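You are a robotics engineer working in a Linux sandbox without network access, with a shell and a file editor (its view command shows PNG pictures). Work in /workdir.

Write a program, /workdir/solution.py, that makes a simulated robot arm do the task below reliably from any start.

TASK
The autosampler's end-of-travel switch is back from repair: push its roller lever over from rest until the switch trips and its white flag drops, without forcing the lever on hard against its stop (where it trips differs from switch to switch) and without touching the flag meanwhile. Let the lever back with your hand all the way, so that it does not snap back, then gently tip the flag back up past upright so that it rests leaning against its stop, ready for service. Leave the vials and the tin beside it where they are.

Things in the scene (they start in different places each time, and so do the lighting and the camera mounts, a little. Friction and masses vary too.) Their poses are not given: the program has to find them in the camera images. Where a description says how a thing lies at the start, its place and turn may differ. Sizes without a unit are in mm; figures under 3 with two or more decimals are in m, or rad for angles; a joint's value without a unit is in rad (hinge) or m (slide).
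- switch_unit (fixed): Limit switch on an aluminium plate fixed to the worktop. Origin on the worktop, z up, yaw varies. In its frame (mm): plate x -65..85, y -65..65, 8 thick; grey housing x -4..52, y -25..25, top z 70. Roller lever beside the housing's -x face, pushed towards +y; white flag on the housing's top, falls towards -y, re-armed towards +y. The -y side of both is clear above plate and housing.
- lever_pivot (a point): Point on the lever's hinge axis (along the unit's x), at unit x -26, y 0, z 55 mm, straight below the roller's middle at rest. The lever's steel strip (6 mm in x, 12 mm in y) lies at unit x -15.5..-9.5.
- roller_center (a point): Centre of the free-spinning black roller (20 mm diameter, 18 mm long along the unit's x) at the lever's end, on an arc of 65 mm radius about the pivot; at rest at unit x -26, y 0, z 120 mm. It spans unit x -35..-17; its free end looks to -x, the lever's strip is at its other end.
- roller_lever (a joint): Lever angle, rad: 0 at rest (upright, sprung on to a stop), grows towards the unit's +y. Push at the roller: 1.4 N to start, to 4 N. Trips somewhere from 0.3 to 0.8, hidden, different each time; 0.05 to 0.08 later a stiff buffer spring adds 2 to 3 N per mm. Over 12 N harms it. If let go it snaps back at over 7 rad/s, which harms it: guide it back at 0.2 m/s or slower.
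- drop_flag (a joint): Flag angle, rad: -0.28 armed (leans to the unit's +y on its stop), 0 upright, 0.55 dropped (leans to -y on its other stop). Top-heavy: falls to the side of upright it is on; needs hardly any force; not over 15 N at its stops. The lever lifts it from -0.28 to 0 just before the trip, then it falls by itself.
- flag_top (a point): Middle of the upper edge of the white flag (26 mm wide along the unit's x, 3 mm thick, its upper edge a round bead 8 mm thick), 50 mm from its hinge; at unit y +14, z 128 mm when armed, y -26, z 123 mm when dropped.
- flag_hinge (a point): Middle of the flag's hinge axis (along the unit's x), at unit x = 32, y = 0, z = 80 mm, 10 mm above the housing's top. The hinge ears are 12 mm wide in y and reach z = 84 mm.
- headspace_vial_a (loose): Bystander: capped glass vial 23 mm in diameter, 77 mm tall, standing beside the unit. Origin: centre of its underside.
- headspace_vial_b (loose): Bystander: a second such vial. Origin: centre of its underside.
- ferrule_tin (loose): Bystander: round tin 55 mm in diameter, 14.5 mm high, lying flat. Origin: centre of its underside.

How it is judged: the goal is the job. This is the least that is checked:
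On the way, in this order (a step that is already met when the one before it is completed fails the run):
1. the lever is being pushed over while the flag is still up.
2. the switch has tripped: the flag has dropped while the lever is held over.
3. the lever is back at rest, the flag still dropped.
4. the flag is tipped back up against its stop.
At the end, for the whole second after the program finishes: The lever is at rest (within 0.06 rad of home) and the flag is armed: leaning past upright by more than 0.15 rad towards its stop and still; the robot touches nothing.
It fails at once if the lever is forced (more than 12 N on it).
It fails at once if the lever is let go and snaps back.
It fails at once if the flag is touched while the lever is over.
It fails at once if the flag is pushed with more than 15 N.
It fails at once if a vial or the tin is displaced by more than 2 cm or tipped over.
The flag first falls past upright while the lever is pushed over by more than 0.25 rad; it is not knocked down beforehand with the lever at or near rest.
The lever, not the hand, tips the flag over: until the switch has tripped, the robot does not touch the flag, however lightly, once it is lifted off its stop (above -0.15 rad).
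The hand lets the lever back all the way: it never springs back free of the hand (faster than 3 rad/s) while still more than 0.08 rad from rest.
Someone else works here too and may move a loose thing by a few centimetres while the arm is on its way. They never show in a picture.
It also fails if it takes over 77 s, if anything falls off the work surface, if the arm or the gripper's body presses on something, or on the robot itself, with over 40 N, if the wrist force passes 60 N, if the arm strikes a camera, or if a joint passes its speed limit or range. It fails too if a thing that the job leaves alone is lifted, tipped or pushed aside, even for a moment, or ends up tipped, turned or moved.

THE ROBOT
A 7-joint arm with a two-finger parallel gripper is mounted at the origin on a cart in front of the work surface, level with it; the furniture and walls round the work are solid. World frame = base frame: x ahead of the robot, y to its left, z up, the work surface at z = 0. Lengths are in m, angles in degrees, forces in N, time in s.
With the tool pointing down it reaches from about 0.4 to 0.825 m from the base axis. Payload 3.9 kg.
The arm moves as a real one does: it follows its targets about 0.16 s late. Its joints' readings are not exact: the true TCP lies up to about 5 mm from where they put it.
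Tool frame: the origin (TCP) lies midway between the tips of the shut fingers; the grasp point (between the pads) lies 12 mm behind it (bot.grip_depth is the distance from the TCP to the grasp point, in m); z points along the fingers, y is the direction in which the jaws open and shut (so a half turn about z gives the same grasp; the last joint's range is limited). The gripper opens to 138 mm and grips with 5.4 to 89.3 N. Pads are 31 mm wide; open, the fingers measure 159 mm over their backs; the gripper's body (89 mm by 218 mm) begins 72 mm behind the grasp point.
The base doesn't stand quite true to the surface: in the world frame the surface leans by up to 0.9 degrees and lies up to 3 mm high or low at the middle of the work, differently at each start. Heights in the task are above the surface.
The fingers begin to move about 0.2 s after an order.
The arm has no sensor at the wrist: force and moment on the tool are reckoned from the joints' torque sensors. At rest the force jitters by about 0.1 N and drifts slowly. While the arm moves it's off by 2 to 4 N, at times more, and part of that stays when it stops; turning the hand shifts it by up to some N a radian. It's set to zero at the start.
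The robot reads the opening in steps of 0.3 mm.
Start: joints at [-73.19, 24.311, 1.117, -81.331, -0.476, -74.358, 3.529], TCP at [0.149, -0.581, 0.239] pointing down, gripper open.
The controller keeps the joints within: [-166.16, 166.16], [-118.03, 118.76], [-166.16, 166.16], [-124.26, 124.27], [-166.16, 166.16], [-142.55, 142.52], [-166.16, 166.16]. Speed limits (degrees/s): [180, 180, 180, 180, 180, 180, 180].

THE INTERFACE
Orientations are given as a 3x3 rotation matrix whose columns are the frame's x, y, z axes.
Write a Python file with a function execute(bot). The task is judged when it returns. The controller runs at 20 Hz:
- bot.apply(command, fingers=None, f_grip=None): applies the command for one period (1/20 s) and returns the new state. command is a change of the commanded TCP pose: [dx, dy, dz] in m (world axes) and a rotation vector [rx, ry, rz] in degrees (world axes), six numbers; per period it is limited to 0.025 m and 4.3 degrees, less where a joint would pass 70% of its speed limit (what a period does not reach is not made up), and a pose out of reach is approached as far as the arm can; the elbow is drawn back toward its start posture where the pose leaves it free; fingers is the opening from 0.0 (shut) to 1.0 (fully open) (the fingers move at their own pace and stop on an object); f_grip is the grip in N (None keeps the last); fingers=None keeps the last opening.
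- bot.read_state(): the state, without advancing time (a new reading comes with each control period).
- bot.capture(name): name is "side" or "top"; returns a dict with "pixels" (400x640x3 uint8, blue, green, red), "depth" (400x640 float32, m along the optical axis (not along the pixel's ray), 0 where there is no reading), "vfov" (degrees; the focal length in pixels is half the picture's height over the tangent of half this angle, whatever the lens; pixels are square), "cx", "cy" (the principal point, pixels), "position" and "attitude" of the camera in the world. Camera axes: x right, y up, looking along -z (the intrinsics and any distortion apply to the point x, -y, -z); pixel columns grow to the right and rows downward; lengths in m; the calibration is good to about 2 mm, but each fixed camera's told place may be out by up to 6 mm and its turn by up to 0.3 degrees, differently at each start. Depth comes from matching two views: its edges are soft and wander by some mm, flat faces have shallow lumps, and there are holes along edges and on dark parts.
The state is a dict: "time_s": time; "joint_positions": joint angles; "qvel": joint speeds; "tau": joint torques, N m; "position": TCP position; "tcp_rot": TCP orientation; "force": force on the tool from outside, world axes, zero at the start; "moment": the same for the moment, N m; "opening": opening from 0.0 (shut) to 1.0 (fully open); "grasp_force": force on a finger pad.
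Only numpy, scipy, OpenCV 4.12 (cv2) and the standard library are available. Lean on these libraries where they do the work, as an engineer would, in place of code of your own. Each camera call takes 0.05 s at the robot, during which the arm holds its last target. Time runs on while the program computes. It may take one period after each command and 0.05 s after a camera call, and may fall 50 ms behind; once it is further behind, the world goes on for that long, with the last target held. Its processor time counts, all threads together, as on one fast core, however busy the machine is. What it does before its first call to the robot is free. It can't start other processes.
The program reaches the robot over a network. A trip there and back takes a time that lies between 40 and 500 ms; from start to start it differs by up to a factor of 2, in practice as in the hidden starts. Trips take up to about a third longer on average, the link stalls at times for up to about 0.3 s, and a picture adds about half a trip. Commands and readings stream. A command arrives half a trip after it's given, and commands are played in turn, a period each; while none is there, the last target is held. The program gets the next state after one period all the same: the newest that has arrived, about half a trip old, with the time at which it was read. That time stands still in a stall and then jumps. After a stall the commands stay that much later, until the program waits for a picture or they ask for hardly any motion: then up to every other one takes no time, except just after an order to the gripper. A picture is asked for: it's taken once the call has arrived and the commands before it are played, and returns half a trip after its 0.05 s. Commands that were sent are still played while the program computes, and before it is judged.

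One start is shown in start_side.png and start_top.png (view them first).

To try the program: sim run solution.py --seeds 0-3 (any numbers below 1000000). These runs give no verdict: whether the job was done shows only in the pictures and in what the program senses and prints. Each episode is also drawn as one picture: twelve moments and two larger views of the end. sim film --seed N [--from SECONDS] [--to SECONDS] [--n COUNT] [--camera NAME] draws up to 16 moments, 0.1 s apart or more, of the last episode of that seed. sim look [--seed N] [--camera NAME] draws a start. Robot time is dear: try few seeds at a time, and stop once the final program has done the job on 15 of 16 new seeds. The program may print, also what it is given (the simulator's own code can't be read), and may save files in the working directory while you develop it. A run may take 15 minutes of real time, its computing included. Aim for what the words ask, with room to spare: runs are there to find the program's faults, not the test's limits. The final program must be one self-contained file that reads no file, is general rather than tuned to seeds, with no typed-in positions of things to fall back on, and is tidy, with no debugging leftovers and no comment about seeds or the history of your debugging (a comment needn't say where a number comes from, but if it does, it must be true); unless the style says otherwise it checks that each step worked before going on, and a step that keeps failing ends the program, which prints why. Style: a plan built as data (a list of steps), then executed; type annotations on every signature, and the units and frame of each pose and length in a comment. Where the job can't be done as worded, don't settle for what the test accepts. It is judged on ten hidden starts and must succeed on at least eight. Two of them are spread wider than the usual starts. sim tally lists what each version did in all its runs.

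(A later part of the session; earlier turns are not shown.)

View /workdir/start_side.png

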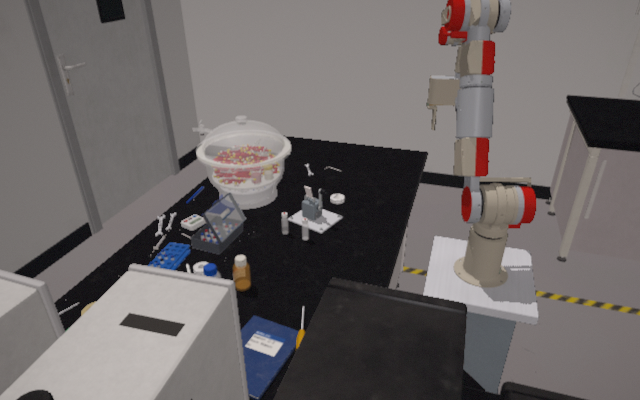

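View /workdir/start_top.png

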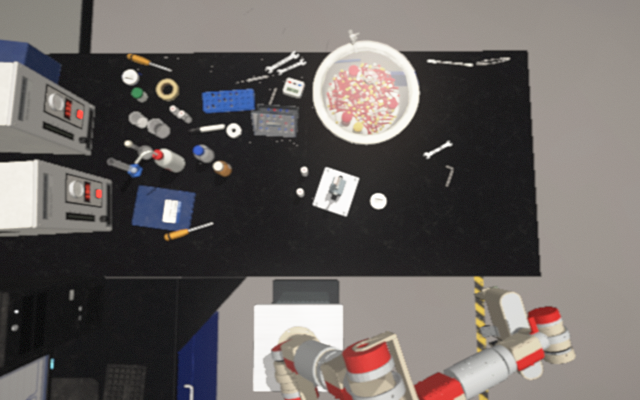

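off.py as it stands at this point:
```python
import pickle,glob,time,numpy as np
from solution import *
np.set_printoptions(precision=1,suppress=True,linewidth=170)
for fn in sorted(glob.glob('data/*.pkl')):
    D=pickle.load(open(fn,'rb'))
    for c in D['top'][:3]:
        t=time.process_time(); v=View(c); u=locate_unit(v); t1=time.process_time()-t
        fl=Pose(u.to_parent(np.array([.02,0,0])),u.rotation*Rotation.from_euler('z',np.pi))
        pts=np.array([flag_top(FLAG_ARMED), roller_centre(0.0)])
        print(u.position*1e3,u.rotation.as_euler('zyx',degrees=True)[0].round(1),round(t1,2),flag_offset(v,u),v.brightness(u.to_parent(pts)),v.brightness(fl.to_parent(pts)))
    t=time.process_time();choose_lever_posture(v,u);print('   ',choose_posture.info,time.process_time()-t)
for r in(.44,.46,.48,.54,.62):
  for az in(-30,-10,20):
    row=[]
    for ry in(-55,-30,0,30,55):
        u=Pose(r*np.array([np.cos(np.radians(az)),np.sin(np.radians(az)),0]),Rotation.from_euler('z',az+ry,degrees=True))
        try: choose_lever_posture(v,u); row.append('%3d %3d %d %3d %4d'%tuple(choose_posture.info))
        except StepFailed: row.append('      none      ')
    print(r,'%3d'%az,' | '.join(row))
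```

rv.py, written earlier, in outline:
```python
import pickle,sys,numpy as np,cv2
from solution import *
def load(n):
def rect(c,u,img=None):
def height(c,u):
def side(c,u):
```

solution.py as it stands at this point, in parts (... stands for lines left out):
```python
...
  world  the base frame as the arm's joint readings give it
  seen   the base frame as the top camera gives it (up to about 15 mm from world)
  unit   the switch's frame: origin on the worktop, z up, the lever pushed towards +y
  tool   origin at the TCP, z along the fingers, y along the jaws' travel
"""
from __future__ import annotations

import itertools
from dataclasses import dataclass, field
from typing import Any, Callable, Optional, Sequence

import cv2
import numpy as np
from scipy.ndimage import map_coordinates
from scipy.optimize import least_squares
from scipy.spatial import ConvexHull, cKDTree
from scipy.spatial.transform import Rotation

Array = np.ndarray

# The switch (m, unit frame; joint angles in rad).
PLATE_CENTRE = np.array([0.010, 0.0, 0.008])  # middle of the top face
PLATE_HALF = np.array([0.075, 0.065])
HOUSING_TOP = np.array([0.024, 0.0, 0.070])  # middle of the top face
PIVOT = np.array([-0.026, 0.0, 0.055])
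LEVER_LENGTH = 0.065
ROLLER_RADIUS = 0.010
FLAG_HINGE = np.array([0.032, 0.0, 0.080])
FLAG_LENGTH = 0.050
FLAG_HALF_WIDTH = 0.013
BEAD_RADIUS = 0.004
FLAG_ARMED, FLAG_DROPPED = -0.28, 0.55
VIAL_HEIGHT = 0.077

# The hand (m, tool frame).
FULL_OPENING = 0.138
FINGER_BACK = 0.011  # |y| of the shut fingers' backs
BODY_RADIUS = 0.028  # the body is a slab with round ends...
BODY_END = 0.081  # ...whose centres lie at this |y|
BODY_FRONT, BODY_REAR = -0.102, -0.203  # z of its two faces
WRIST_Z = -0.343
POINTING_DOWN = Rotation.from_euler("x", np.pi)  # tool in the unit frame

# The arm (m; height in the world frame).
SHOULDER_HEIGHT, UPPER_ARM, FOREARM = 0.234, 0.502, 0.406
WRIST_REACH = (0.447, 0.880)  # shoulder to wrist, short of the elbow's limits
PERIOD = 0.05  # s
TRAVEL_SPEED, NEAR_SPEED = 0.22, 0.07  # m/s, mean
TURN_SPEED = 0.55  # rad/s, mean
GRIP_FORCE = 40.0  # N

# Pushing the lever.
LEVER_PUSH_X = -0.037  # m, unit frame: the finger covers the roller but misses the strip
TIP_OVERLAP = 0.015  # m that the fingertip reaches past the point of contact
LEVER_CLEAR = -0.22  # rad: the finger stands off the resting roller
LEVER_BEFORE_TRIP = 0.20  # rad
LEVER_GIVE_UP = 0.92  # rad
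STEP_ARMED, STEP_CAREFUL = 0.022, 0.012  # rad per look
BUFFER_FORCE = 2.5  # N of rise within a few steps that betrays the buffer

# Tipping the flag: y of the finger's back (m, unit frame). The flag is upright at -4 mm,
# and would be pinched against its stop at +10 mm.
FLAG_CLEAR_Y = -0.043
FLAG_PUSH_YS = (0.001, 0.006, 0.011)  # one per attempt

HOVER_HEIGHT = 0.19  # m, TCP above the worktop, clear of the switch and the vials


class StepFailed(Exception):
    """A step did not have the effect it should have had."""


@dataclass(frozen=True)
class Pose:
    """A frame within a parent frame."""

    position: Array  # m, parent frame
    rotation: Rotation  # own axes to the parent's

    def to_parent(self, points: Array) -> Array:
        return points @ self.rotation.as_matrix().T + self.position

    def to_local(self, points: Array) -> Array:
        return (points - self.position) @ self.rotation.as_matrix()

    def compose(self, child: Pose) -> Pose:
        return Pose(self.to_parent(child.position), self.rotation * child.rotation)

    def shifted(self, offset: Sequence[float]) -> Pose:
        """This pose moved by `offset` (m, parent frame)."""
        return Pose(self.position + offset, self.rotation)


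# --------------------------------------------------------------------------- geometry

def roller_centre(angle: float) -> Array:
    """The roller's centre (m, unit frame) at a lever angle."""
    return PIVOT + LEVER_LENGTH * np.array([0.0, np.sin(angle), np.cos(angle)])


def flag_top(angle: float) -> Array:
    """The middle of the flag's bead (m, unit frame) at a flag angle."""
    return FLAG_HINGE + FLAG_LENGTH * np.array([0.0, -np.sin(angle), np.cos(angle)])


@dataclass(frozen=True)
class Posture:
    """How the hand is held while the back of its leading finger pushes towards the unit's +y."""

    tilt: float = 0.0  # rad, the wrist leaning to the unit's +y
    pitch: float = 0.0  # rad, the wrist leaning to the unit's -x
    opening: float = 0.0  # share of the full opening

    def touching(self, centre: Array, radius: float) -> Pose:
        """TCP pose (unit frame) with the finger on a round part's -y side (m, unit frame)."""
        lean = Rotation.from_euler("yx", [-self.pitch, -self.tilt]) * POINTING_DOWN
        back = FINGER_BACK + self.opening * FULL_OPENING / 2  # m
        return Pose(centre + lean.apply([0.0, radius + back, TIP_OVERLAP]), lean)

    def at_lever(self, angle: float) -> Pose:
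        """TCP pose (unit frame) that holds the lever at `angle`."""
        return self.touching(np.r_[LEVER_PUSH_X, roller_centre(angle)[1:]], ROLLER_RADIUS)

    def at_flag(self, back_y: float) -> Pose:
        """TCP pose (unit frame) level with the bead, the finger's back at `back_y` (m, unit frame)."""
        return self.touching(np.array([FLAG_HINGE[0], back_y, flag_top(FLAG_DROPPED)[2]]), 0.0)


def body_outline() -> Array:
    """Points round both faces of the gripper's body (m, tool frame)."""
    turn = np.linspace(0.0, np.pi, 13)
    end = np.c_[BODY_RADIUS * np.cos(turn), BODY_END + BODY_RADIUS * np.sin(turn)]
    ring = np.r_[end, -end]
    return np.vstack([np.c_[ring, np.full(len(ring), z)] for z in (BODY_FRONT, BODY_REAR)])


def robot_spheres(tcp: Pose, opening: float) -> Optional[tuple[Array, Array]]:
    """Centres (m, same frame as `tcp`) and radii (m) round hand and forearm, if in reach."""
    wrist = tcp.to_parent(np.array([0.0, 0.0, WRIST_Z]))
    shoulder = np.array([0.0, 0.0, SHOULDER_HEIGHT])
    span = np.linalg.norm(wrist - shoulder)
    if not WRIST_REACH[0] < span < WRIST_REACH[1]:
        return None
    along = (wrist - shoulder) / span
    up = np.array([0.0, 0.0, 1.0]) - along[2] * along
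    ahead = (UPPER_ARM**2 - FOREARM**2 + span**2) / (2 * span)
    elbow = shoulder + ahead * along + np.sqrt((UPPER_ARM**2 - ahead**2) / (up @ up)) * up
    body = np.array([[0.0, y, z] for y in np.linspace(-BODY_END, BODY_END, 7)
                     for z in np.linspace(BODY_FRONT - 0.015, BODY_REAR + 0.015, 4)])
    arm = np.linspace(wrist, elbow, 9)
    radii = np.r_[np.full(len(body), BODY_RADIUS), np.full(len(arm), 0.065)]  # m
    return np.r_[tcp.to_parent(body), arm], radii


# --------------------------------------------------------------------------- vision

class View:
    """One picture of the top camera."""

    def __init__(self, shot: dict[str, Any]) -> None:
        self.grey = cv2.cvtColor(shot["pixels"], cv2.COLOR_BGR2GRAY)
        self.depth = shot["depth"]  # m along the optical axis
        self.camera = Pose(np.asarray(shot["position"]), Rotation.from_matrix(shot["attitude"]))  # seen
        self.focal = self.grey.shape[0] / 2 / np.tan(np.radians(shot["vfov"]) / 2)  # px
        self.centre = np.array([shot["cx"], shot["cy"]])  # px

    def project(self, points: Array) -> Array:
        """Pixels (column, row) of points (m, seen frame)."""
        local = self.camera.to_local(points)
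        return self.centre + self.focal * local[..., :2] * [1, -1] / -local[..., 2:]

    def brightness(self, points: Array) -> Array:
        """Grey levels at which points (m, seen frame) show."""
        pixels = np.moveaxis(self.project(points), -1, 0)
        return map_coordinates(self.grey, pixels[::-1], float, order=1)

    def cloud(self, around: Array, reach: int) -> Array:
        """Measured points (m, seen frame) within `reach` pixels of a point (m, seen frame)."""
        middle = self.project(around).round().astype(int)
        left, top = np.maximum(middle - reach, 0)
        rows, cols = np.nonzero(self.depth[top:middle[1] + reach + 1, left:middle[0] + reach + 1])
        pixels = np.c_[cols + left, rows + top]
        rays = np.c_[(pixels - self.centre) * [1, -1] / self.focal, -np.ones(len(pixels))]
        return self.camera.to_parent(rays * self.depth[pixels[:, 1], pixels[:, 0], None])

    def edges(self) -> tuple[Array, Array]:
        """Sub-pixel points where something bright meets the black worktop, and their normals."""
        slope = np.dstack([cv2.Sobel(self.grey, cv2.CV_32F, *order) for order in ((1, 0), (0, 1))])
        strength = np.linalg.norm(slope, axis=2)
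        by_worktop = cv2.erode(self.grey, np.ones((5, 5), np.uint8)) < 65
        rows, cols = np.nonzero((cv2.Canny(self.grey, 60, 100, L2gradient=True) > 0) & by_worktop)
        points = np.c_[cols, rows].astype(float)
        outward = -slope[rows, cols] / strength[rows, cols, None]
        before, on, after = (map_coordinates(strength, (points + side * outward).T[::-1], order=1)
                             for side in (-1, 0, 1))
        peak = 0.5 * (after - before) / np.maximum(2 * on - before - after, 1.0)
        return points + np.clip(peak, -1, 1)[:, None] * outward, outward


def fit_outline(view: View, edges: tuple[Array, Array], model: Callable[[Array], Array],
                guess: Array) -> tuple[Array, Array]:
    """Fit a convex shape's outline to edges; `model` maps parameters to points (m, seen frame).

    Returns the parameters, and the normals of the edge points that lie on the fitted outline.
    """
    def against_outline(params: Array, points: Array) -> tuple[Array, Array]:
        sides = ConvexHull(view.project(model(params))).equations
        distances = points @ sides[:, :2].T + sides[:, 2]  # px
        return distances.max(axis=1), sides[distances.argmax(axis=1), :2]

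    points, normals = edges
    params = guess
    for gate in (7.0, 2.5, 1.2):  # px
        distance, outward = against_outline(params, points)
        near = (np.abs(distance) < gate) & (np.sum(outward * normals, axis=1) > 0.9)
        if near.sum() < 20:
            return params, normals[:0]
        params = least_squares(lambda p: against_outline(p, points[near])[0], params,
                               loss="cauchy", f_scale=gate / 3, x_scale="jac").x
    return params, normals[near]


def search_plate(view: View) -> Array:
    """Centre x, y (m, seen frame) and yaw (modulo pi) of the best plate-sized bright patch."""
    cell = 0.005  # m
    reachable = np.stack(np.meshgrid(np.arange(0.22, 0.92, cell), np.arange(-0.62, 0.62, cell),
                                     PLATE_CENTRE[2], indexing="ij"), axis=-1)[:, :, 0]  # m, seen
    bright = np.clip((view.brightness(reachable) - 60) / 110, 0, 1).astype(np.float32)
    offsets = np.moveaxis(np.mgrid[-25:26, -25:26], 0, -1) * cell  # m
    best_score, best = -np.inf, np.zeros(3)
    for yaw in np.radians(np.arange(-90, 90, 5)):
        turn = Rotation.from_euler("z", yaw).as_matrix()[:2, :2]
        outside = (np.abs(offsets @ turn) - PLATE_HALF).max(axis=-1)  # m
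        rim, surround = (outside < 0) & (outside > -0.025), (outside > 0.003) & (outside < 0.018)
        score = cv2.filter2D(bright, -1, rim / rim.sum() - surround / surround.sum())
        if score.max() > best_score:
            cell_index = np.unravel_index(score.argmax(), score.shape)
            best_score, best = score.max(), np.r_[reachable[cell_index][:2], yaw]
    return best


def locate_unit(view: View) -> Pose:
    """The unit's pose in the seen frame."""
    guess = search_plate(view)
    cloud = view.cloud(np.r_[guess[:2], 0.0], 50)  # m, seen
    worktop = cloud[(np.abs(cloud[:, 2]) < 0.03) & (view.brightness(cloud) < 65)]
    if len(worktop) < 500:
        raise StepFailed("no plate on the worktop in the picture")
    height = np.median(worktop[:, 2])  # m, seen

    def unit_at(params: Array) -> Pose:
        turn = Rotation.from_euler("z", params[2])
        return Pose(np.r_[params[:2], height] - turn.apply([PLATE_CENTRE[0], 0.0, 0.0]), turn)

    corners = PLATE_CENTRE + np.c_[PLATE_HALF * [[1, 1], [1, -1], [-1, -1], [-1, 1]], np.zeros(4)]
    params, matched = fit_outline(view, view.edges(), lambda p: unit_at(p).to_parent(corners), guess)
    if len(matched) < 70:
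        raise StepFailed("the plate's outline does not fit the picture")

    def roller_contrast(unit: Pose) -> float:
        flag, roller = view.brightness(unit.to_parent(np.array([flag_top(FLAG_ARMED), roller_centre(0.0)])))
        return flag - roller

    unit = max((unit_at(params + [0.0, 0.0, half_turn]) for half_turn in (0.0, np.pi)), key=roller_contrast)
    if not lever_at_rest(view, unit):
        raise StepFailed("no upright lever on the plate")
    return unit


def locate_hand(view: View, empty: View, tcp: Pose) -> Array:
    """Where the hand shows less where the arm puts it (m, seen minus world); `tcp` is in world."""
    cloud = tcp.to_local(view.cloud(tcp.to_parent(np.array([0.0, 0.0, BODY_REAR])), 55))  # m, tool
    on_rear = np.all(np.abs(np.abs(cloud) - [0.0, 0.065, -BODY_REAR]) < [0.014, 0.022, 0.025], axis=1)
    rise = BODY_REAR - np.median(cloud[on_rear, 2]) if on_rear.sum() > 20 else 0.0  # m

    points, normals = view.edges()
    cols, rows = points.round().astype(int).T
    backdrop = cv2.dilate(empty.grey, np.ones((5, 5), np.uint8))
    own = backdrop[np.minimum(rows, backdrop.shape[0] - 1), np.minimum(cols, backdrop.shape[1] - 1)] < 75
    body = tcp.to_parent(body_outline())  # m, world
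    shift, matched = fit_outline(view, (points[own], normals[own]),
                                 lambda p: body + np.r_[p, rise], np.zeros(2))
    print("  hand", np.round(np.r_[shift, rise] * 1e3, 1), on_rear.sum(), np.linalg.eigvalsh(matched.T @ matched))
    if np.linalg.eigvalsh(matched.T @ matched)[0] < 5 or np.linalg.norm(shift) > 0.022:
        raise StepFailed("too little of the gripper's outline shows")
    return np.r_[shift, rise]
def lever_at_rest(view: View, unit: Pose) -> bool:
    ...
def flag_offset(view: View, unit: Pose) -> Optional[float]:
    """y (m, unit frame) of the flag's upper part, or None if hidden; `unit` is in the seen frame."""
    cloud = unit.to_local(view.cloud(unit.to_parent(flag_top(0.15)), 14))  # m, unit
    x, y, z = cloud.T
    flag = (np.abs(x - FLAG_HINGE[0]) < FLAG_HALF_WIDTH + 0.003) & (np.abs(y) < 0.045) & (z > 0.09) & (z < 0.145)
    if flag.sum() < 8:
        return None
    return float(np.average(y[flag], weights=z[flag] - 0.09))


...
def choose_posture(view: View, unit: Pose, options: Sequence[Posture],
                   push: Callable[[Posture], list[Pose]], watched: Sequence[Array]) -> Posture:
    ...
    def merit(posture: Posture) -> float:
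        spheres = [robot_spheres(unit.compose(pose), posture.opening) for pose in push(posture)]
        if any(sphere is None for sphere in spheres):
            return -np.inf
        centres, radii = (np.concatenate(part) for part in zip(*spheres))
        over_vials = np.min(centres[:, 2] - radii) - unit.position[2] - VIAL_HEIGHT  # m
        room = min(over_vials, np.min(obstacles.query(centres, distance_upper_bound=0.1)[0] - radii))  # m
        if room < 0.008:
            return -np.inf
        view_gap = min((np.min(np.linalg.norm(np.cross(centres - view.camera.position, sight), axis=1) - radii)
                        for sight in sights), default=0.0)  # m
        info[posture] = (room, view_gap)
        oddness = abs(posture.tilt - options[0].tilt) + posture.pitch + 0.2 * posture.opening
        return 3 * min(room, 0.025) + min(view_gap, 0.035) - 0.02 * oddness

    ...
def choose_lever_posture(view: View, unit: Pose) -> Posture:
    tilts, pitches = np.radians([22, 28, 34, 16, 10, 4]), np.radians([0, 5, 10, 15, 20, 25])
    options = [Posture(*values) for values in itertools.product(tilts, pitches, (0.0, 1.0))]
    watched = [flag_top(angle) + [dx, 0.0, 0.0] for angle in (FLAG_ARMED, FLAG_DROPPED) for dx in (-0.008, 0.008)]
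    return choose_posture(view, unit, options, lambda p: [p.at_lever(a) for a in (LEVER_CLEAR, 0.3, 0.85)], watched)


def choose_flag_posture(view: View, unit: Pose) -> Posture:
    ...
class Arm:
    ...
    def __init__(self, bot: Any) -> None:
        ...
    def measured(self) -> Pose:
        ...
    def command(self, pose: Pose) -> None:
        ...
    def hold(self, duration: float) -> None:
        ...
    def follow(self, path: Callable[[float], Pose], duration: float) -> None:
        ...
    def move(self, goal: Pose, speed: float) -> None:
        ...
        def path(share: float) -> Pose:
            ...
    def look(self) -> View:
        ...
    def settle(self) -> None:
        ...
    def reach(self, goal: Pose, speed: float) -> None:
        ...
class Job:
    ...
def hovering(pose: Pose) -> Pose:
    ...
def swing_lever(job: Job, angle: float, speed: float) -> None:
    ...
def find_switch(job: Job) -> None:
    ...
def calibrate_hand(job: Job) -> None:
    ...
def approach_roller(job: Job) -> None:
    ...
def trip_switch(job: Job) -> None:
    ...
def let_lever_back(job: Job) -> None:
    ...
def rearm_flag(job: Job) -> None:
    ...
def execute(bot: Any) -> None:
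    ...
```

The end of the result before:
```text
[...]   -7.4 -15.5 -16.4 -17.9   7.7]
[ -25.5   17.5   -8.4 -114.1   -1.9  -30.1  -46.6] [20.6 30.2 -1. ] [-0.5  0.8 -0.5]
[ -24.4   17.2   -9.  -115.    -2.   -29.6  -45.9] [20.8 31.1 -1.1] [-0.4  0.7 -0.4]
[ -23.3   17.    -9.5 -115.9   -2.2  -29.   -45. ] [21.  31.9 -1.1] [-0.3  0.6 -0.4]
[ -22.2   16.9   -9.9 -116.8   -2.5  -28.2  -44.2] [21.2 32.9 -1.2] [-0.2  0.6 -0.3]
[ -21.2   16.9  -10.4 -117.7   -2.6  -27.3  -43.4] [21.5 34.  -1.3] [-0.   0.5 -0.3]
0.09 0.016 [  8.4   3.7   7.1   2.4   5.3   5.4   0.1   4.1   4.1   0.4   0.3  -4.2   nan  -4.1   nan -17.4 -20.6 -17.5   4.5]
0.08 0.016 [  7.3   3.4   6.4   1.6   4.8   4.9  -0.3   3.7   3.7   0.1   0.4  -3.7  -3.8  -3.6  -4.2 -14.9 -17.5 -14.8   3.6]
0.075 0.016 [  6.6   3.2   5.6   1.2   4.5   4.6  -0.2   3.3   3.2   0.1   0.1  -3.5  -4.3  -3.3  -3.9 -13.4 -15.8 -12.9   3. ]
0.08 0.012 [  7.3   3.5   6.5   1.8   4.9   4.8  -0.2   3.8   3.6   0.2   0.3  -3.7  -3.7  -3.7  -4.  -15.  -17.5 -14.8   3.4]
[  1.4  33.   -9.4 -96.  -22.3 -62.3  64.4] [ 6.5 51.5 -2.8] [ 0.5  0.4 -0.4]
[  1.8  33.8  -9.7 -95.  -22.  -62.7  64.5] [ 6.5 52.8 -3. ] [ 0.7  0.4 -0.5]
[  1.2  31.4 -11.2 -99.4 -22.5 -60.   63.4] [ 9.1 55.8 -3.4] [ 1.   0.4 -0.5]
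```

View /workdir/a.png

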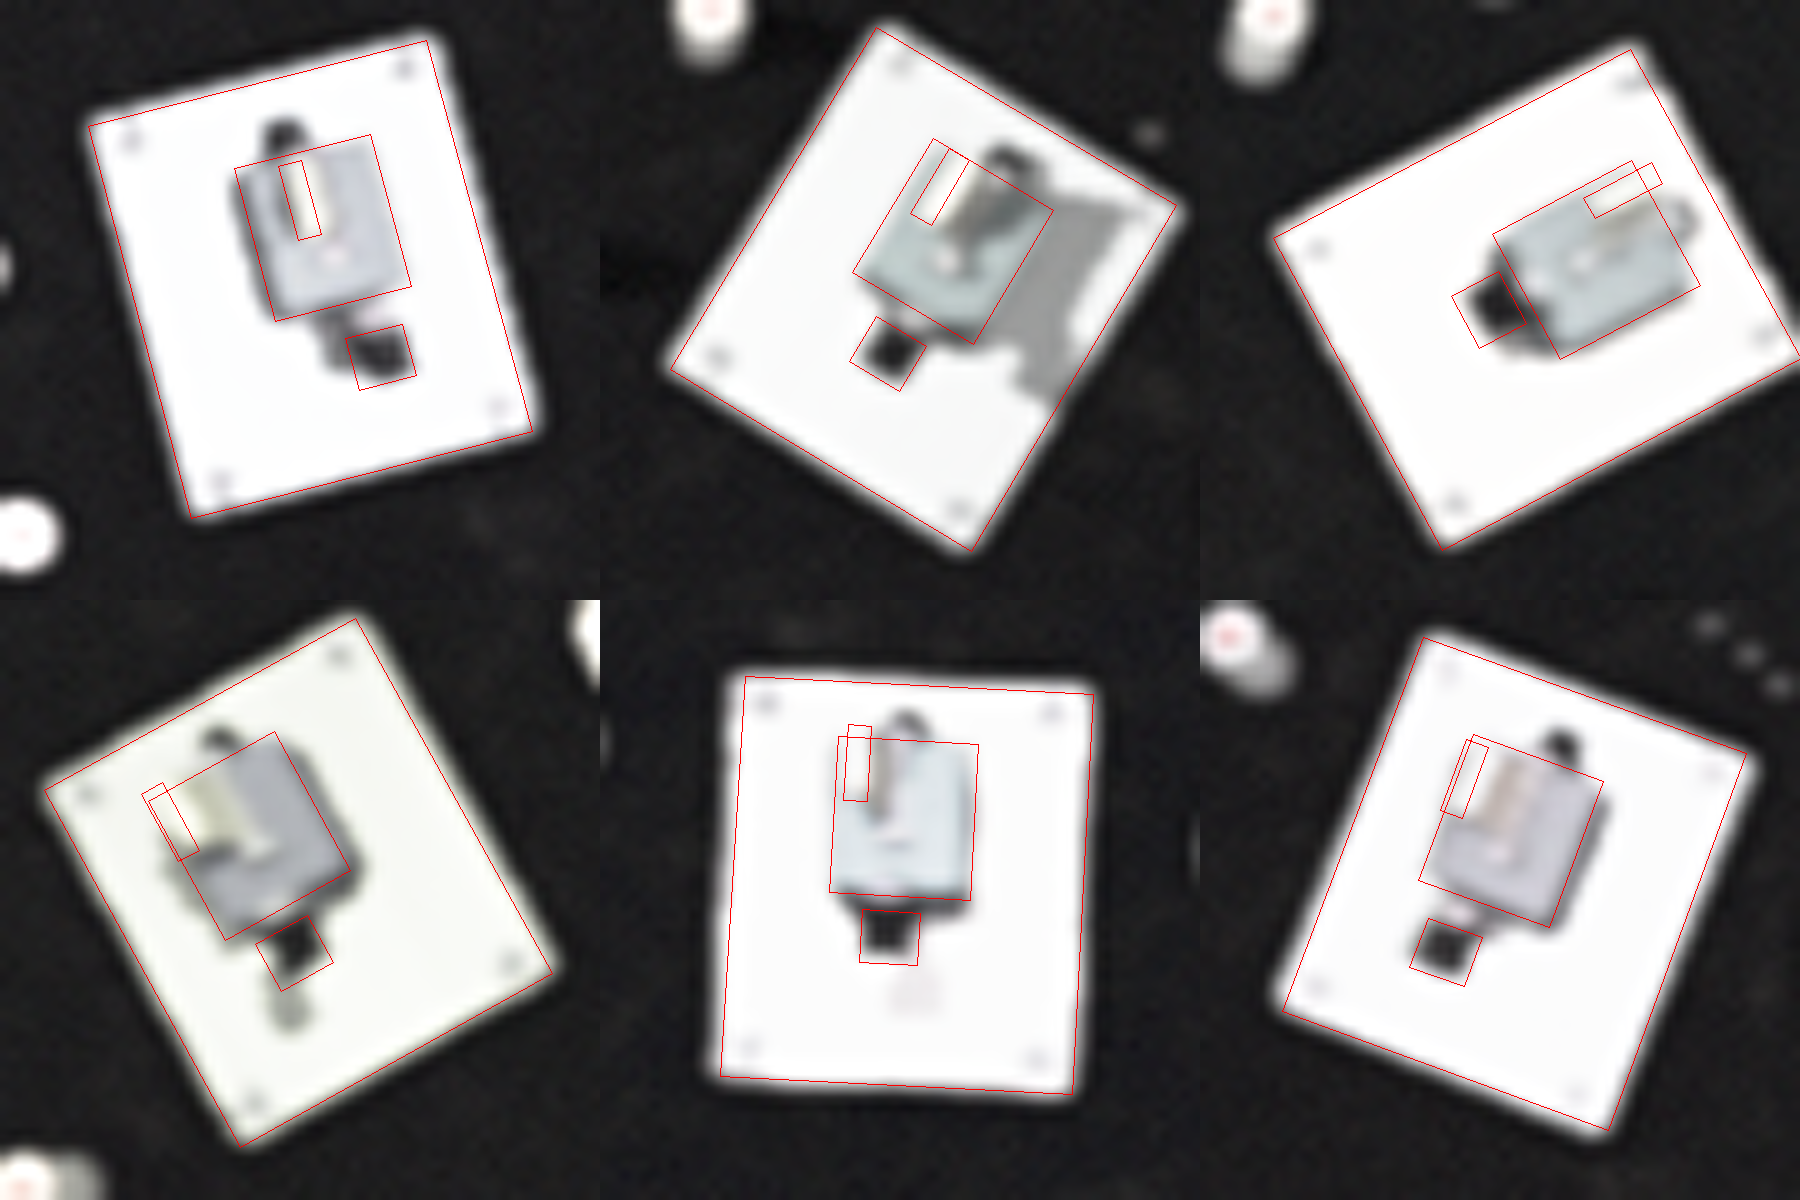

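```bash
cd /workdir; python3 - <<'E'
s=open('solution.py').read()
def between(a,b,new):
    global s
    i=s.index(a); j=s.index(b,i) if b else len(s); s=s[:i]+new+s[j:]
between('def fit_outline','def search_plate','''def fit_outline(view: View, edges: tuple[Array, Array], model: Callable[[Array], Array],
                guess: Array) -> tuple[Array, Array]:
    """Fit a convex shape's outline to edges; `model` maps parameters to points (m, seen frame).

    Bright things show a little too large, so the width of that halo is fitted as well.
    Returns the parameters, and the normals of the edge points that lie on the fitted outline.
    """
    def against_outline(params: Array, points: Array) -> tuple[Array, Array]:
        sides = ConvexHull(view.project(model(params[:-1]))).equations
        distances = points @ sides[:, :2].T + sides[:, 2] - params[-1]  # px
        return distances.max(axis=1), sides[distances.argmax(axis=1), :2]

    points, normals = edges
    params = np.r_[guess, HALO]
    for gate in (7.0, 2.5, 1.5):  # px
        distance, outward = against_outline(params, points)
        near = (np.abs(distance) < gate) & (np.sum(outward * normals, axis=1) > 0.9)
        if near.sum() < 20:
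            return params[:-1], normals[:0]
        params = least_squares(lambda p: np.r_[against_outline(p, points[near])[0], 2 * (p[-1] - HALO)],
                               params, loss="cauchy", f_scale=gate / 2, x_scale="jac").x
    print("  halo", params[-1].round(2), near.sum(), np.std(against_outline(params, points[near])[0]).round(2))
    return params[:-1], normals[near]


''')
s=s.replace("HOVER_HEIGHT = 0.19  # m, TCP above the worktop, clear of the switch and the vials\n","""LIFT = 0.075  # m above a push, where the hand clears the switch and the vials
CALIBRATION_SPOTS = ((0.0, 0.0, 0.19), (0.04, -0.05, 0.19), (0.04, 0.05, 0.19))  # TCP, m, unit frame
HALO = 0.5  # px by which bright things usually show too large
""")
between('def robot_spheres','# --------------------------------------------------------------------------- vision','''def robot_spheres(tcp: Pose, opening: float) -> Optional[Array]:
    """Rows of centre (m, base frame, as `tcp`) and radius (m) round hand and forearm, if in reach."""
    wrist = tcp.to_parent(np.array([0.0, 0.0, WRIST_Z]))
    shoulder = np.array([0.0, 0.0, SHOULDER_HEIGHT])
    span = np.linalg.norm(wrist - shoulder)
    if not WRIST_REACH[0] < span < WRIST_REACH[1]:
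        return None
    along = (wrist - shoulder) / span
    up = np.array([0.0, 0.0, 1.0]) - along[2] * along
    ahead = (UPPER_ARM**2 - FOREARM**2 + span**2) / (2 * span)
    elbow = shoulder + ahead * along + np.sqrt((UPPER_ARM**2 - ahead**2) / (up @ up)) * up
    hinge = np.cross(wrist - elbow, tcp.position - wrist)
    hinge /= np.linalg.norm(hinge)

    body = np.array([[0.0, y, z] for y in np.linspace(-BODY_END, BODY_END, 7)
                     for z in np.linspace(BODY_FRONT - 0.015, BODY_REAR + 0.015, 4)])
    trailing_finger = np.array([[0.0, opening * FULL_OPENING / 2, -0.05]])
    parts = ((tcp.to_parent(body), BODY_RADIUS),
             (tcp.to_parent(trailing_finger), 0.018),
             (np.linspace(wrist, wrist + 0.07 * hinge, 3), 0.043),
             (np.linspace(wrist, elbow, 9) + FOREARM_OFFSET * hinge, np.linspace(0.035, 0.075, 9)))
    return np.vstack([np.c_[centres, np.broadcast_to(radii, len(centres))] for centres, radii in parts])


''')
s=s.replace("WRIST_REACH =","FOREARM_OFFSET = 0.041  # beside the hand's axis, along the wrist's hinge\nWRIST_REACH =")
s=s.replace("        centres, radii = (np.concatenate(part) for part in zip(*spheres))\n","        centres, radii = np.vstack(spheres)[:, :3], np.vstack(spheres)[:, 3]\n")
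s=s.replace("(z > 0.09) & (z < 0.145)","(z > 0.08) & (z < 0.145)").replace("z[flag] - 0.09","z[flag] - 0.08")
s=s.replace("[22, 28, 34, 16, 10, 4]","[22, 28, 34, 16, 10, 5, 0]")
open('solution.py','w').write(s)
E
python3 off.py | grep -v halo; cat > ev2.py <<'E'
from rv import *
np.set_printoptions(precision=1,suppress=True,linewidth=200)
ims=[]
for n in sys.argv[1:]:
    D,C,us,u=load(n); v0=View(C[0][1]); us=locate_unit(v0); c=C[1]; v=View(c[1]); tcp=Pose(c[2]['position'],Rotation.from_matrix(c[2]['tcp_rot']))
    sh=locate_hand(v,v0,tcp); print('unit now-then',u.to_local(us.position-sh)*1e3)
    print(np.array([(flag_offset(View(c[1]),us) or np.nan)*1e3 for c in C if c[0]=='top']))
    B=v.project(tcp.to_parent(body_outline())+sh); o=B.mean(0).astype(int)-55
    im=cv2.resize(c[1]['pixels'][o[1]:o[1]+110,o[0]:o[0]+110],None,fx=5.5,fy=5.5,interpolation=cv2.INTER_CUBIC)
    cv2.polylines(im,[cv2.convexHull(((B-o+.5)*5.5-.5).round().astype(np.int32))],True,(0,0,255)); ims.append(im)
while len(ims)%3: ims.append(ims[0]*0)
cv2.imwrite('a.png',np.vstack([np.hstack(ims[i:i+3]) for i in range(0,len(ims),3)]))
E
python3 ev2.py 365341 385646
```

View /workdir/a.png

```text
[ 456.2 -264.8    1. ] 13.5 0.14 0.0070868005940280384 [244.8  65.3] [253.5 219.1]
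[ 456.1 -264.7    1.7] 13.5 0.14 0.0049739219357380834 [245.7  63.6] [253.5 218.9]
[ 456.2 -264.7    1.3] 13.5 0.12 0.003028046153961595 [244.7  65.8] [253.5 219.2]
    [10.  20.   1.  62.9 49.1] 0.05236938000000002
[ 457.5 -152.5    1.5] -34.0 0.12 0.006846878843037177 [245.5  43.6] [114.6 167.3]
[ 457.5 -152.5    1.4] -34.0 0.14 0.0053596278788769144 [245.5  42.8] [116.  166.2]
[ 457.6 -152.6    0.9] -34.0 0.14 0.005617945678320291 [245.5  43.4] [114.9 166.9]
    [22.  10.   0.  42.7 38.6] 0.05485333300000006
[ 544.9 -241.5    7.1] -61.9 0.14 0.006026398269730924 [245.1  41.1] [145.9 189.2]
[ 544.9 -241.4    7.3] -61.9 0.13 0.0053548989743294586 [244.3  41.3] [146.3 190.9]
[ 544.9 -241.4    7.3] -61.9 0.14 0.00469025564855678 [244.3  41.3] [145.7 189.3]
    [22.  15.   0.  42.1 33.5] 0.08996014399999996
[490.3 170.7  -3. ] 28.3 0.14 0.007151266251679327 [245.7  40.8] [125.6 226.7]
[490.3 170.8  -3.3] 28.3 0.14 0.00966096821858679 [245.6  39.6] [126.3 227.6]
[490.3 170.7  -2.9] 28.3 0.14 0.005785485875445038 [245.7  41.3] [126.1 226.9]
    [22.  10.   0.  42.7 29.6] 0.05132470900000019
[614.4  -4.4  -6.2] -4.2 0.14 0.005162358484264587 [246.9  44.5] [150.7 176.7]
[614.3  -4.4  -5.6] -4.2 0.14 0.008428781620618641 [246.8  41.7] [150.  176.1]
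[614.3  -4.4  -5.3] -4.2 0.13 0.006898293288937606 [246.8  43.5] [149.9 175.8]
    [22.  15.   0.  42.1 36.3] 0.07260125399999984
[478.1  69.2  -4.6] -23.2 0.12 0.009069543251044533 [237.1  55.3] [153.8 206.1]
[478.1  69.2  -4.6] -23.2 0.12 0.009726643500943275 [236.9  54.4] [153.6 206.2]
[478.1  69.2  -4.6] -23.2 0.14 0.00937134437537788 [237.3  55.4] [153.7 205.8]
    [22.   5.   0.  43.1 34.8] 0.058050647999999594
0.44 -30  22  10 0  42   35 |  22  10 0  42   36 |  22   0 0  43   16 |   0   5 1  37  -11 |   0  14 1  36   55
0.44 -10  22   5 0  43   36 |  22   5 0  34   34 |  22   0 0  33   19 |   0   5 1  37  -24 |   0  20 1  35   58
0.44  20  22   0 0  43   37 |  22   5 0  43   38 |  22   0 0  43   11 |  10   0 1  28  -41 |  10   0 1  38  -34
0.46 -30  22  10 0  42   33 |  22  10 0  42   34 |  22   5 0  43   28 |   0  10 1  37    9 |   5  14 1  50   41
0.46 -10  22   5 0  43   35 |  22  10 0  31   41 |  22   5 0  27   30 |   0  10 1  37   -2 |   0  20 1  35   56
0.46  20  22   0 0  43   37 |  22   5 0  43   37 |  22   5 0  43   23 |   0   0 0  30  -34 |   0   0 0  29  -28
0.48 -30  22  14 0  42   41 |  22  14 0  42   42 |  22   5 0  43   25 |   5  10 1  51    8 |  10  14 1  63   34
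0.48 -10  22   5 0  43   34 |  22  10 0  30   39 |  16   5 0  34   28 |   5  10 1  51   -2 |   5  20 1  49   44
0.48  20  22   0 0  43   36 |  22   5 0  43   35 |  22   5 0  43   20 |  22   0 1  65   -6 |   5  25 1  28   33
0.54 -30  22  14 0  42   37 |  22  14 0  42   36 |  22  14 0  42   39 |  22  10 1  89   31 |   5  20 0  37   55
0.54 -10  22  10 0  42   39 |  22  10 0  42   34 |  22  14 0  32   41 |  22   5 0  43   21 |  16  25 1  73   63
0.54  20  22   0 0  43   33 |  22  10 0  42   39 |  22  14 0  42   34 |  22   5 0  43    3 |   0  25 1  34   39
0.62 -30  22  20 1  53   41 |  22  20 0  41   37 |  22  20 0  41   41 |  22  14 0  42   42 |  28   5 0  43   34
0.62 -10  22  10 0  42   35 |  22  14 0  42   36 |  22  14 0  42   33 |  22  14 0  42   36 |  28  10 0  43   34
0.62  20  22   5 0  43   38 |  22  14 0  42   41 |  22  20 0  41   35 |  16  20 0  40   33 |  22  14 0  42   20
  halo 0.58 142 0.1
  halo 0.5 62 0.25
  hand [ 1.8 -2.1  5.1] 176 [21.3 40.7]
unit now-then [ 0.7 -3.5  0. ]
[  7.1   nan   6.9   8.6   6.4   5.9   5.9   0.7   5.1   6.7   9.9   6.6   4.6   4.8   2.5   3.7   2.4   4.2   6.1   0.1   6.9   2.5   0.4   1.3  -3.2  -0.8  -0.4  -1.9  -2.9  -0.9  -3.1  -2.8  -3.8
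  -3.2  -5.8 -13.7 -14.6 -16.1   9.3]
  halo 0.57 199 0.13
  halo 0.3 98 0.46
  hand [2.7 2.1 5.1] 198 [34.9 63.1]
unit now-then [2.2 0.  0. ]
[  6.    nan   2.1   5.1   0.4   3.5   3.7  -1.6   2.5   2.5  -1.2  -0.9  -4.9  -5.   -4.9  -5.5 -16.2 -18.9 -16.1   2.2]
```

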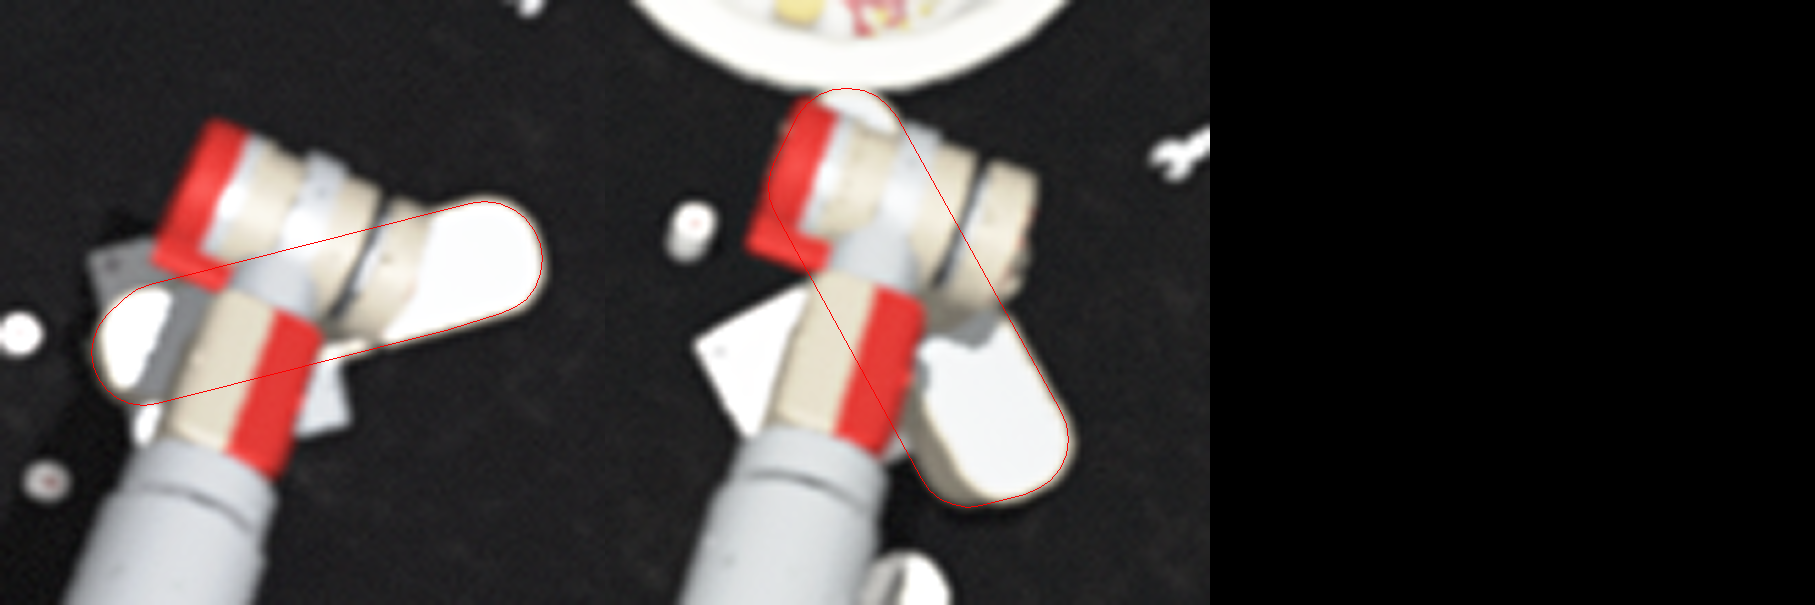

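```bash
cd /workdir; python3 - <<'E'
s=open('solution.py').read()
def between(a,b,new):
    global s
    i=s.index(a); j=s.index(b,i) if b else len(s); s=s[:i]+new+s[j:]
s=s.replace("[22, 28, 34, 16, 10, 5, 0]","[22, 28, 34, 16, 10, 5, 0, -5, -10]")
between('# Pushing the lever.','class StepFailed','''# Pushing the lever.
LEVER_PUSH_X = -0.037  # m, unit frame: the finger covers the roller but misses the strip
TIP_OVERLAP = 0.015  # m that the fingertip reaches past the point of contact
LEVER_CLEAR = -0.22  # rad: the finger stands off the resting roller
LEVER_BEFORE_TRIP = 0.20  # rad
LEVER_GIVE_UP = 0.90  # rad
STEP_ARMED, STEP_RISING, STEP_UNSEEN = 0.030, 0.016, 0.013  # rad per look, by the flag's state
BUFFER_RISE_SEEN, BUFFER_RISE_UNSEEN = 3.5, 2.0  # N gained within three steps: the buffer is met

# Tipping the flag: y of the finger's back (m, unit frame). The flag is upright at -4 mm,
# and would be pinched against its stop at +10 mm.
FLAG_CLEAR_Y = -0.043
FLAG_PUSH_YS = (0.002, 0.008)  # one per try

# Reading the flag: y of its blurred depth image (m, unit frame), which is about +6 mm when
# armed, -4 mm when about to fall and -16 mm when dropped.
READS_ARMED, READS_DOUBTFUL, READS_DROPPED = 0.002, -0.007, -0.0095

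LIFT = 0.075  # m above a push, where the hand clears the switch and the vials
CALIBRATION_SPOTS = ((0.0, 0.0, 0.19), (0.04, -0.05, 0.19), (0.04, 0.05, 0.19))  # TCP, m, unit frame
PARK_TURN, PARK_RADIUS, PARK_HEIGHT = -0.65, 0.50, 0.21  # rad round the base from the switch; m, world
HALO = 0.5  # px by which bright things usually show too large


''')
between('@dataclass\nclass Job',None,'''@dataclass
class Job:
    """What the steps find out and hand on."""

    arm: Arm
    first_view: View = field(init=False)  # taken with the arm out of the way
    unit_seen: Pose = field(init=False)  # seen frame
    unit: Pose = field(init=False)  # world frame
    lever_posture: Posture = field(init=False)
    flag_posture: Posture = field(init=False)
    lever_angle: float = LEVER_CLEAR  # rad at which the finger stands
    lever_known_short: float = LEVER_BEFORE_TRIP  # rad up to which the switch does not trip
    calibration_spots: list[tuple[float, ...]] = field(default_factory=lambda: list(CALIBRATION_SPOTS))
    flag_pushes: list[float] = field(default_factory=lambda: list(FLAG_PUSH_YS))


def swing_lever(job: Job, angle: float, duration: float) -> None:
    """Take the finger along the roller's arc to the lever angle `angle`."""
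    start, job.lever_angle = job.lever_angle, angle
    job.arm.follow(lambda share: job.unit.compose(job.lever_posture.at_lever(start + share * (angle - start))),
                   duration)


def descend_to(arm: Arm, ready: Pose) -> None:
    """Come down from above on to a TCP pose (world)."""
    arm.reach(ready.shifted([0.0, 0.0, LIFT]), TRAVEL_SPEED)
    arm.reach(ready, NEAR_SPEED)


def withdraw(job: Job) -> None:
    """Lift the hand and park it where the camera sees the whole switch."""
    job.arm.move(job.arm.target.shifted([0.0, 0.0, LIFT]), NEAR_SPEED)
    job.arm.opening = 0.0
    bearing = np.arctan2(job.unit.position[1], job.unit.position[0]) + PARK_TURN
    position = np.array([PARK_RADIUS * np.cos(bearing), PARK_RADIUS * np.sin(bearing), PARK_HEIGHT])  # m, world
    job.arm.move(Pose(position, job.unit.rotation * POINTING_DOWN), TRAVEL_SPEED)
    job.arm.hold(0.2)


def typical_offset(offsets: Sequence[Optional[float]]) -> Optional[float]:
    """The median of flag readings (m, unit frame), or None if most show no flag."""
    shown = [offset for offset in offsets if offset is not None]
    return float(np.median(shown)) if 2 * len(shown) > len(offsets) else None


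def flag_is_dropped(job: Job) -> bool:
    """With the hand parked: which of its stops the flag lies on. The lever must be at rest."""
    views = [job.arm.look() for _ in range(3)]
    offset = typical_offset([flag_offset(view, job.unit_seen) for view in views])
    print("  inspect", [flag_offset(view, job.unit_seen) for view in views], [lever_at_rest(view, job.unit_seen) for view in views])
    if offset is None:
        raise StepFailed("the flag cannot be seen", repeatable=False)
    if not any(lever_at_rest(view, job.unit_seen) for view in views):
        raise StepFailed("the lever is not at rest", repeatable=False)
    return offset < READS_DOUBTFUL


def find_switch(job: Job) -> None:
    job.first_view = job.arm.look()
    job.unit_seen = locate_unit(job.first_view)
    job.lever_posture = choose_lever_posture(job.first_view, job.unit_seen)
    print("  unit", job.unit_seen.position.round(4), job.unit_seen.rotation.as_euler("zyx", degrees=True)[0].round(), choose_posture.info.round())
    job.flag_posture = choose_flag_posture(job.first_view, job.unit_seen)


def calibrate_hand(job: Job) -> None:
    spot = Pose(np.array(job.calibration_spots.pop(0)), POINTING_DOWN)  # unit frame
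    job.arm.reach(job.unit_seen.compose(spot), TRAVEL_SPEED)
    job.unit = job.unit_seen.shifted(-locate_hand(job.arm.look(), job.first_view, job.arm.measured()))


def approach_roller(job: Job) -> None:
    job.arm.opening = job.lever_posture.opening
    descend_to(job.arm, job.unit.compose(job.lever_posture.at_lever(LEVER_CLEAR)))
    if abs(job.arm.state["opening"] - job.arm.opening) > 0.02:
        raise StepFailed("the fingers are not where they were ordered")


def push_until_tripped(job: Job) -> None:
    """Step the lever over until the flag is seen to drop, or else the buffer is felt."""
    arm = job.arm
    swing_lever(job, job.lever_known_short, (job.lever_known_short - job.lever_angle) / LEVER_SPEED)
    arm.hold(0.4)
    against_finger = arm.target.rotation.apply([0.0, 1.0, 0.0])  # world
    forces: list[float] = []  # N
    while job.lever_angle < LEVER_GIVE_UP:
        offset = flag_offset(arm.look(), job.unit_seen)
        print("  %.2f %.3f" % (arm.state["time_s"], job.lever_angle), offset and round(offset * 1e3, 1), round(arm.state["force"] @ against_finger, 2))
        if offset is not None and offset < READS_DOUBTFUL:
            offset = typical_offset([offset] + [flag_offset(arm.look(), job.unit_seen) for _ in range(2)])
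            if offset is not None and offset < READS_DROPPED:
                return
        forces.append(arm.state["force"] @ against_finger)
        if forces[-1] - min(forces[-4:]) > (BUFFER_RISE_UNSEEN if offset is None else BUFFER_RISE_SEEN):
            arm.hold(0.4)
            return
        step = STEP_UNSEEN if offset is None else STEP_ARMED if offset > READS_ARMED else STEP_RISING
        swing_lever(job, job.lever_angle + step, 0.1)
        arm.hold(0.2)
    raise StepFailed("the switch has not tripped within the lever's travel", repeatable=False)


def let_lever_back(job: Job) -> None:
    job.lever_known_short = max(LEVER_BEFORE_TRIP, job.lever_angle - 2 * STEP_ARMED)
    swing_lever(job, LEVER_CLEAR, (job.lever_angle - LEVER_CLEAR) / LEVER_SPEED)
    job.arm.reach(job.arm.target, NEAR_SPEED)


def check_tripped(job: Job) -> None:
    if not flag_is_dropped(job):
        raise StepFailed("the flag is still up")


def approach_flag(job: Job) -> None:
    descend_to(job.arm, job.unit.compose(job.flag_posture.at_flag(FLAG_CLEAR_Y)))


def tip_flag(job: Job) -> None:
    """Lift the flag just past upright, from where it falls on to its stop, and back off."""
    back_y = job.flag_pushes.pop(0)  # m, unit frame
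    job.arm.move(job.unit.compose(job.flag_posture.at_flag(back_y)), FLAG_SPEED)
    job.arm.hold(0.5)
    job.arm.move(job.unit.compose(job.flag_posture.at_flag(FLAG_CLEAR_Y)), NEAR_SPEED)


def check_armed(job: Job) -> None:
    if flag_is_dropped(job):
        raise StepFailed("the flag has fallen back")


# --------------------------------------------------------------------------- the plan

@dataclass(frozen=True)
class Step:
    name: str
    action: Callable[[Job], None]
    tries: int = 1
    back: int = 0  # how many steps before this one to repeat with it after a failure


PLAN = [
    Step("find the switch", find_switch, tries=3),
    Step("find the hand in the picture", calibrate_hand, tries=len(CALIBRATION_SPOTS)),
    Step("approach the roller", approach_roller),
    Step("push the lever until the switch trips", push_until_tripped),
    Step("let the lever back", let_lever_back),
    Step("withdraw from the lever", withdraw),
    Step("check that the flag has dropped", check_tripped, tries=2, back=4),
    Step("approach the flag", approach_flag),
    Step("tip the flag up", tip_flag),
    Step("withdraw from the flag", withdraw),
    Step("check that the flag is armed", check_armed, tries=len(FLAG_PUSH_YS), back=3),
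]


def execute(bot: Any) -> None:
    job = Job(Arm(bot))
    failures: Counter[str] = Counter()
    index = 0
    while index < len(PLAN):
        step = PLAN[index]
        print(step.name, round(job.arm.state["time_s"], 1))
        try:
            step.action(job)
            index += 1
        except StepFailed as failure:
            failures[step.name] += 1
            print(f"Step '{step.name}' failed: {failure}.")
            if not failure.repeatable or failures[step.name] >= step.tries:
                if job.lever_angle > LEVER_CLEAR:
                    let_lever_back(job)
                print("Giving up.")
                return
            index -= step.back
    print("Done: the switch has tripped, the lever is at rest and the flag is armed again.")
''')
s=s.replace('''    """A step did not have the effect it should have had."""
''','''    """A step did not have the effect it should have had."""

    def __init__(self, reason: str, repeatable: bool = True) -> None:
        super().__init__(reason)
        self.repeatable = repeatable  # whether another try is safe and could help
''')
s=s.replace("import itertools\n","import itertools\nfrom collections import Counter\n")
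s=s.replace("TRAVEL_SPEED, NEAR_SPEED = 0.22, 0.07  # m/s, mean\n","TRAVEL_SPEED, NEAR_SPEED, FLAG_SPEED = 0.22, 0.07, 0.025  # m/s, mean\nLEVER_SPEED = 0.35  # rad/s, mean\n")
s=s.replace("HOUSING_TOP = np.array([0.024, 0.0, 0.070])  # middle of the top face\n","")
s=s.replace("BODY_RADIUS = 0.028","BODY_RADIUS = 0.029").replace("BODY_END = 0.081","BODY_END = 0.080")
open('solution.py','w').write(s)
E
python3 off.py | tail -15; cat solution.py wrap.txt > dev.py; sim run dev.py --seeds 1,15,4
```

```text
0.44 -30  22  10 0  42   34 |  22  10 0  42   35 |  22   0 0  43   15 |  -5   5 1  23    3 |   0  14 1  36   55
0.44 -10  22   5 0  43   35 |  22   5 0  33   33 |  22   0 0  32   18 |   0   5 1  37  -24 |   0  20 1  35   58
0.44  20  22   0 0  43   36 |  22   5 0  43   37 |  22   0 0  43   10 |  -5   0 0  34  -32 |  10   0 1  38  -34
0.46 -30  22  14 0  42   41 |  22  10 0  42   34 |  22   5 0  43   27 |  -5  10 1  23   23 |   5  14 1  50   41
0.46 -10  22   5 0  43   34 |  22  10 0  30   40 |  22   5 0  27   29 |   0  10 1  37   -2 | -10  20 0  31   50
0.46  20  22   0 0  43   36 |  22   5 0  43   36 |  22   5 0  43   22 |  -5   0 0  26  -32 |   0   0 0  29  -28
0.48 -30  22  14 0  42   40 |  22  14 0  42   41 |  22   5 0  43   24 |  -5  14 1  22   45 |  10  14 1  63   34
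0.48 -10  22   5 0  43   33 |  22  10 0  29   38 |  16   5 0  34   27 |  -5  14 1  22   20 |   5  20 1  49   44
0.48  20  22   0 0  43   35 |  22   5 0  43   34 |  22   5 0  43   19 |  22   0 1  65   -7 |   5  25 1  28   33
0.54 -30  22  14 0  42   36 |  22  14 0  42   35 |  22  14 0  42   39 |  22  10 1  88   31 |   5  20 0  37   55
0.54 -10  22  10 0  42   38 |  22  10 0  42   33 |  22  14 0  32   40 |  22  10 1  88   27 |  16  25 1  73   63
0.54  20  22   5 0  43   41 |  22  10 0  42   38 |  22  14 0  42   33 |  22   5 0  43    2 |   0  25 1  34   39
0.62 -30  22  20 1  53   40 |  22  20 0  41   36 |  22  20 0  41   40 |  22  14 0  42   41 |  28  10 0  43   42
0.62 -10  22  10 0  42   34 |  22  14 0  42   35 |  22  20 0  41   41 |  22  14 0  42   35 |  28  10 0  43   33
0.62  20  22   5 0  43   37 |  22  14 0  42   40 |  22  20 0  41   34 |  16  20 0  40   32 |  22  14 0  42   20
seed 1: ran (52.33 s, 0.2 s of it while the program computed)
  peaks (forces smoothed over 0.04 s; joint_speed as a share of its limit): {'wrist_N': 4.63, 'joint_speed': 0.56}
  printed:
    find the switch 0.0
      halo 0.55 198 0.12
      unit [ 0.4903  0.1707 -0.003 ] 28.0 [22. 10.  0. 43. 29.]
    find the hand in the picture 0.3
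      halo -0.25 86 0.31
      hand [-2.2  6.7 -5.2] 243 [16.043165 69.95683 ]
    approach the roller 8.0
    push the lever until the switch trips 15.1
      17.23 0.200 7.8 -6.64
      18.05 0.230 7.1 -7.08
      18.79 0.260 7.1 -6.25
      19.52 0.290 7.3 -5.42
      20.42 0.320 8.0 -5.64
      21.18 0.350 3.2 -5.25
      22.02 0.380 2.7 -5.21
      22.74 0.410 4.8 -5.08
      23.59 0.440 0.4 -4.86
      24.39 0.456 3.3 -5.0
      25.16 0.486 4.9 -4.65
      25.98 0.516 0.8 -4.67
      26.77 0.532 4.3 -4.48
      27.52 0.562 -0.3 -4.62
      28.25 0.578 -3.7 -4.4
      29.12 0.594 -18.7 -4.48
    let the lever back 30.0
    withdraw from the lever 33.7
    check that the flag has dropped 36.2
      inspect [-0.017853854679356778, -0.018280443111751626, -0.021456395839930788] [True, True, True]
    approach the flag 37.7
    tip the flag up 43.8
    withdraw from the flag 46.8
    check that the flag is armed 49.5
      inspect [0.007705945327426576, 0.004943832831441541, 0.009356105189031946] [True, True, True]
    Done: the switch has tripped, the lever is at rest and the flag is armed again.
    rec 402507
seed 15: ran (43.33 s, 0.2 s of it while the program computed)
  peaks (forces smoothed over 0.04 s; joint_speed as a share of its limit): {'wrist_N': 4.48, 'joint_speed': 0.4}
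  printed:
    find the switch 0.0
      halo 0.52 201 0.1
      unit [ 0.509   0.1337 -0.0008] -34.0 [22.  5.  0. 43. 39.]
    find the hand in the picture 0.2
      halo 0.3 36 0.16
      hand [-0.4  6.3 -2.9] 206 [14.69357  21.306433]
    approach the roller 7.3
    push the lever until the switch trips 13.4
      15.40 0.200 6.2 4.06
      15.97 0.230 7.7 4.06
      16.61 0.260 5.4 4.44
      17.27 0.290 7.4 4.47
      17.91 0.320 5.1 4.4
      18.49 0.350 3.1 4.41
      19.15 0.380 0.0 4.65
      19.77 0.396 5.0 4.58
      20.39 0.426 2.6 4.3
      20.98 0.456 2.3 5.3
      21.61 0.486 3.3 5.43
      22.23 0.516 3.5 5.91
      22.84 0.546 -0.9 6.04
      23.47 0.562 -14.8 6.29
    let the lever back 24.1
    withdraw from the lever 27.4
    check that the flag has dropped 30.1
      inspect [-0.017618618938797577, -0.016357482319635085, -0.01739016312442885] [True, True, True]
    approach the flag 31.1
    tip the flag up 35.6
    withdraw from the flag 38.5
    check that the flag is armed 41.0
      inspect [0.006823341058991372, 0.006683084342589173, 0.009726619218452328] [True, True, True]
    Done: the switch has tripped, the lever is at rest and the flag is armed again.
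    rec 361405
seed 4: ran (43.32 s, 0.23 s of it while the program computed)
  peaks (forces smoothed over 0.04 s; joint_speed as a share of its limit): {'wrist_N': 6.58, 'joint_speed': 0.47}
  printed:
    find the switch 0.0
      halo 0.62 145 0.18
      unit [ 0.6144 -0.0044 -0.0062] -4.0 [22. 15.  0. 42. 35.]
    find the hand in the picture 0.2
      halo -0.29 59 0.61
      hand [-2.9 -0.4 -9.5] 192 [13.392929 45.607075]
    approach the roller 7.4
    push the lever until the switch trips 14.5
      16.50 0.200 4.3 2.36
      17.13 0.230 5.3 2.3
      17.77 0.260 6.9 1.85
      18.38 0.290 5.4 2.54
      18.97 0.320 3.6 2.76
      19.61 0.350 4.5 2.37
      20.24 0.380 4.4 2.2
      20.88 0.410 1.5 2.5
      21.49 0.426 5.0 2.49
      22.12 0.456 -3.6 2.53
      22.70 0.472 -15.5 2.04
    let the lever back 23.3
    withdraw from the lever 26.6
    check that the flag has dropped 29.3
      inspect [-0.014849597111896968, -0.012752979164820556, -0.014831288195342622] [True, True, True]
    approach the flag 30.3
    tip the flag up 35.0
    withdraw from the flag 38.1
    check that the flag is armed 40.9
      inspect [0.010001822662608009, 0.006975440479218852, 0.006228990960175861] [True, True, True]
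    Done: the switch has tripped, the lever is at rest and the flag is armed again.
    rec 399604
seed 1 drawn, picture: /workdir/pics/film_14_1.png
seed 4 drawn, picture: /workdir/pics/film_14_4.png
seed 15 drawn, picture: /workdir/pics/film_14_15.png
3 run
```

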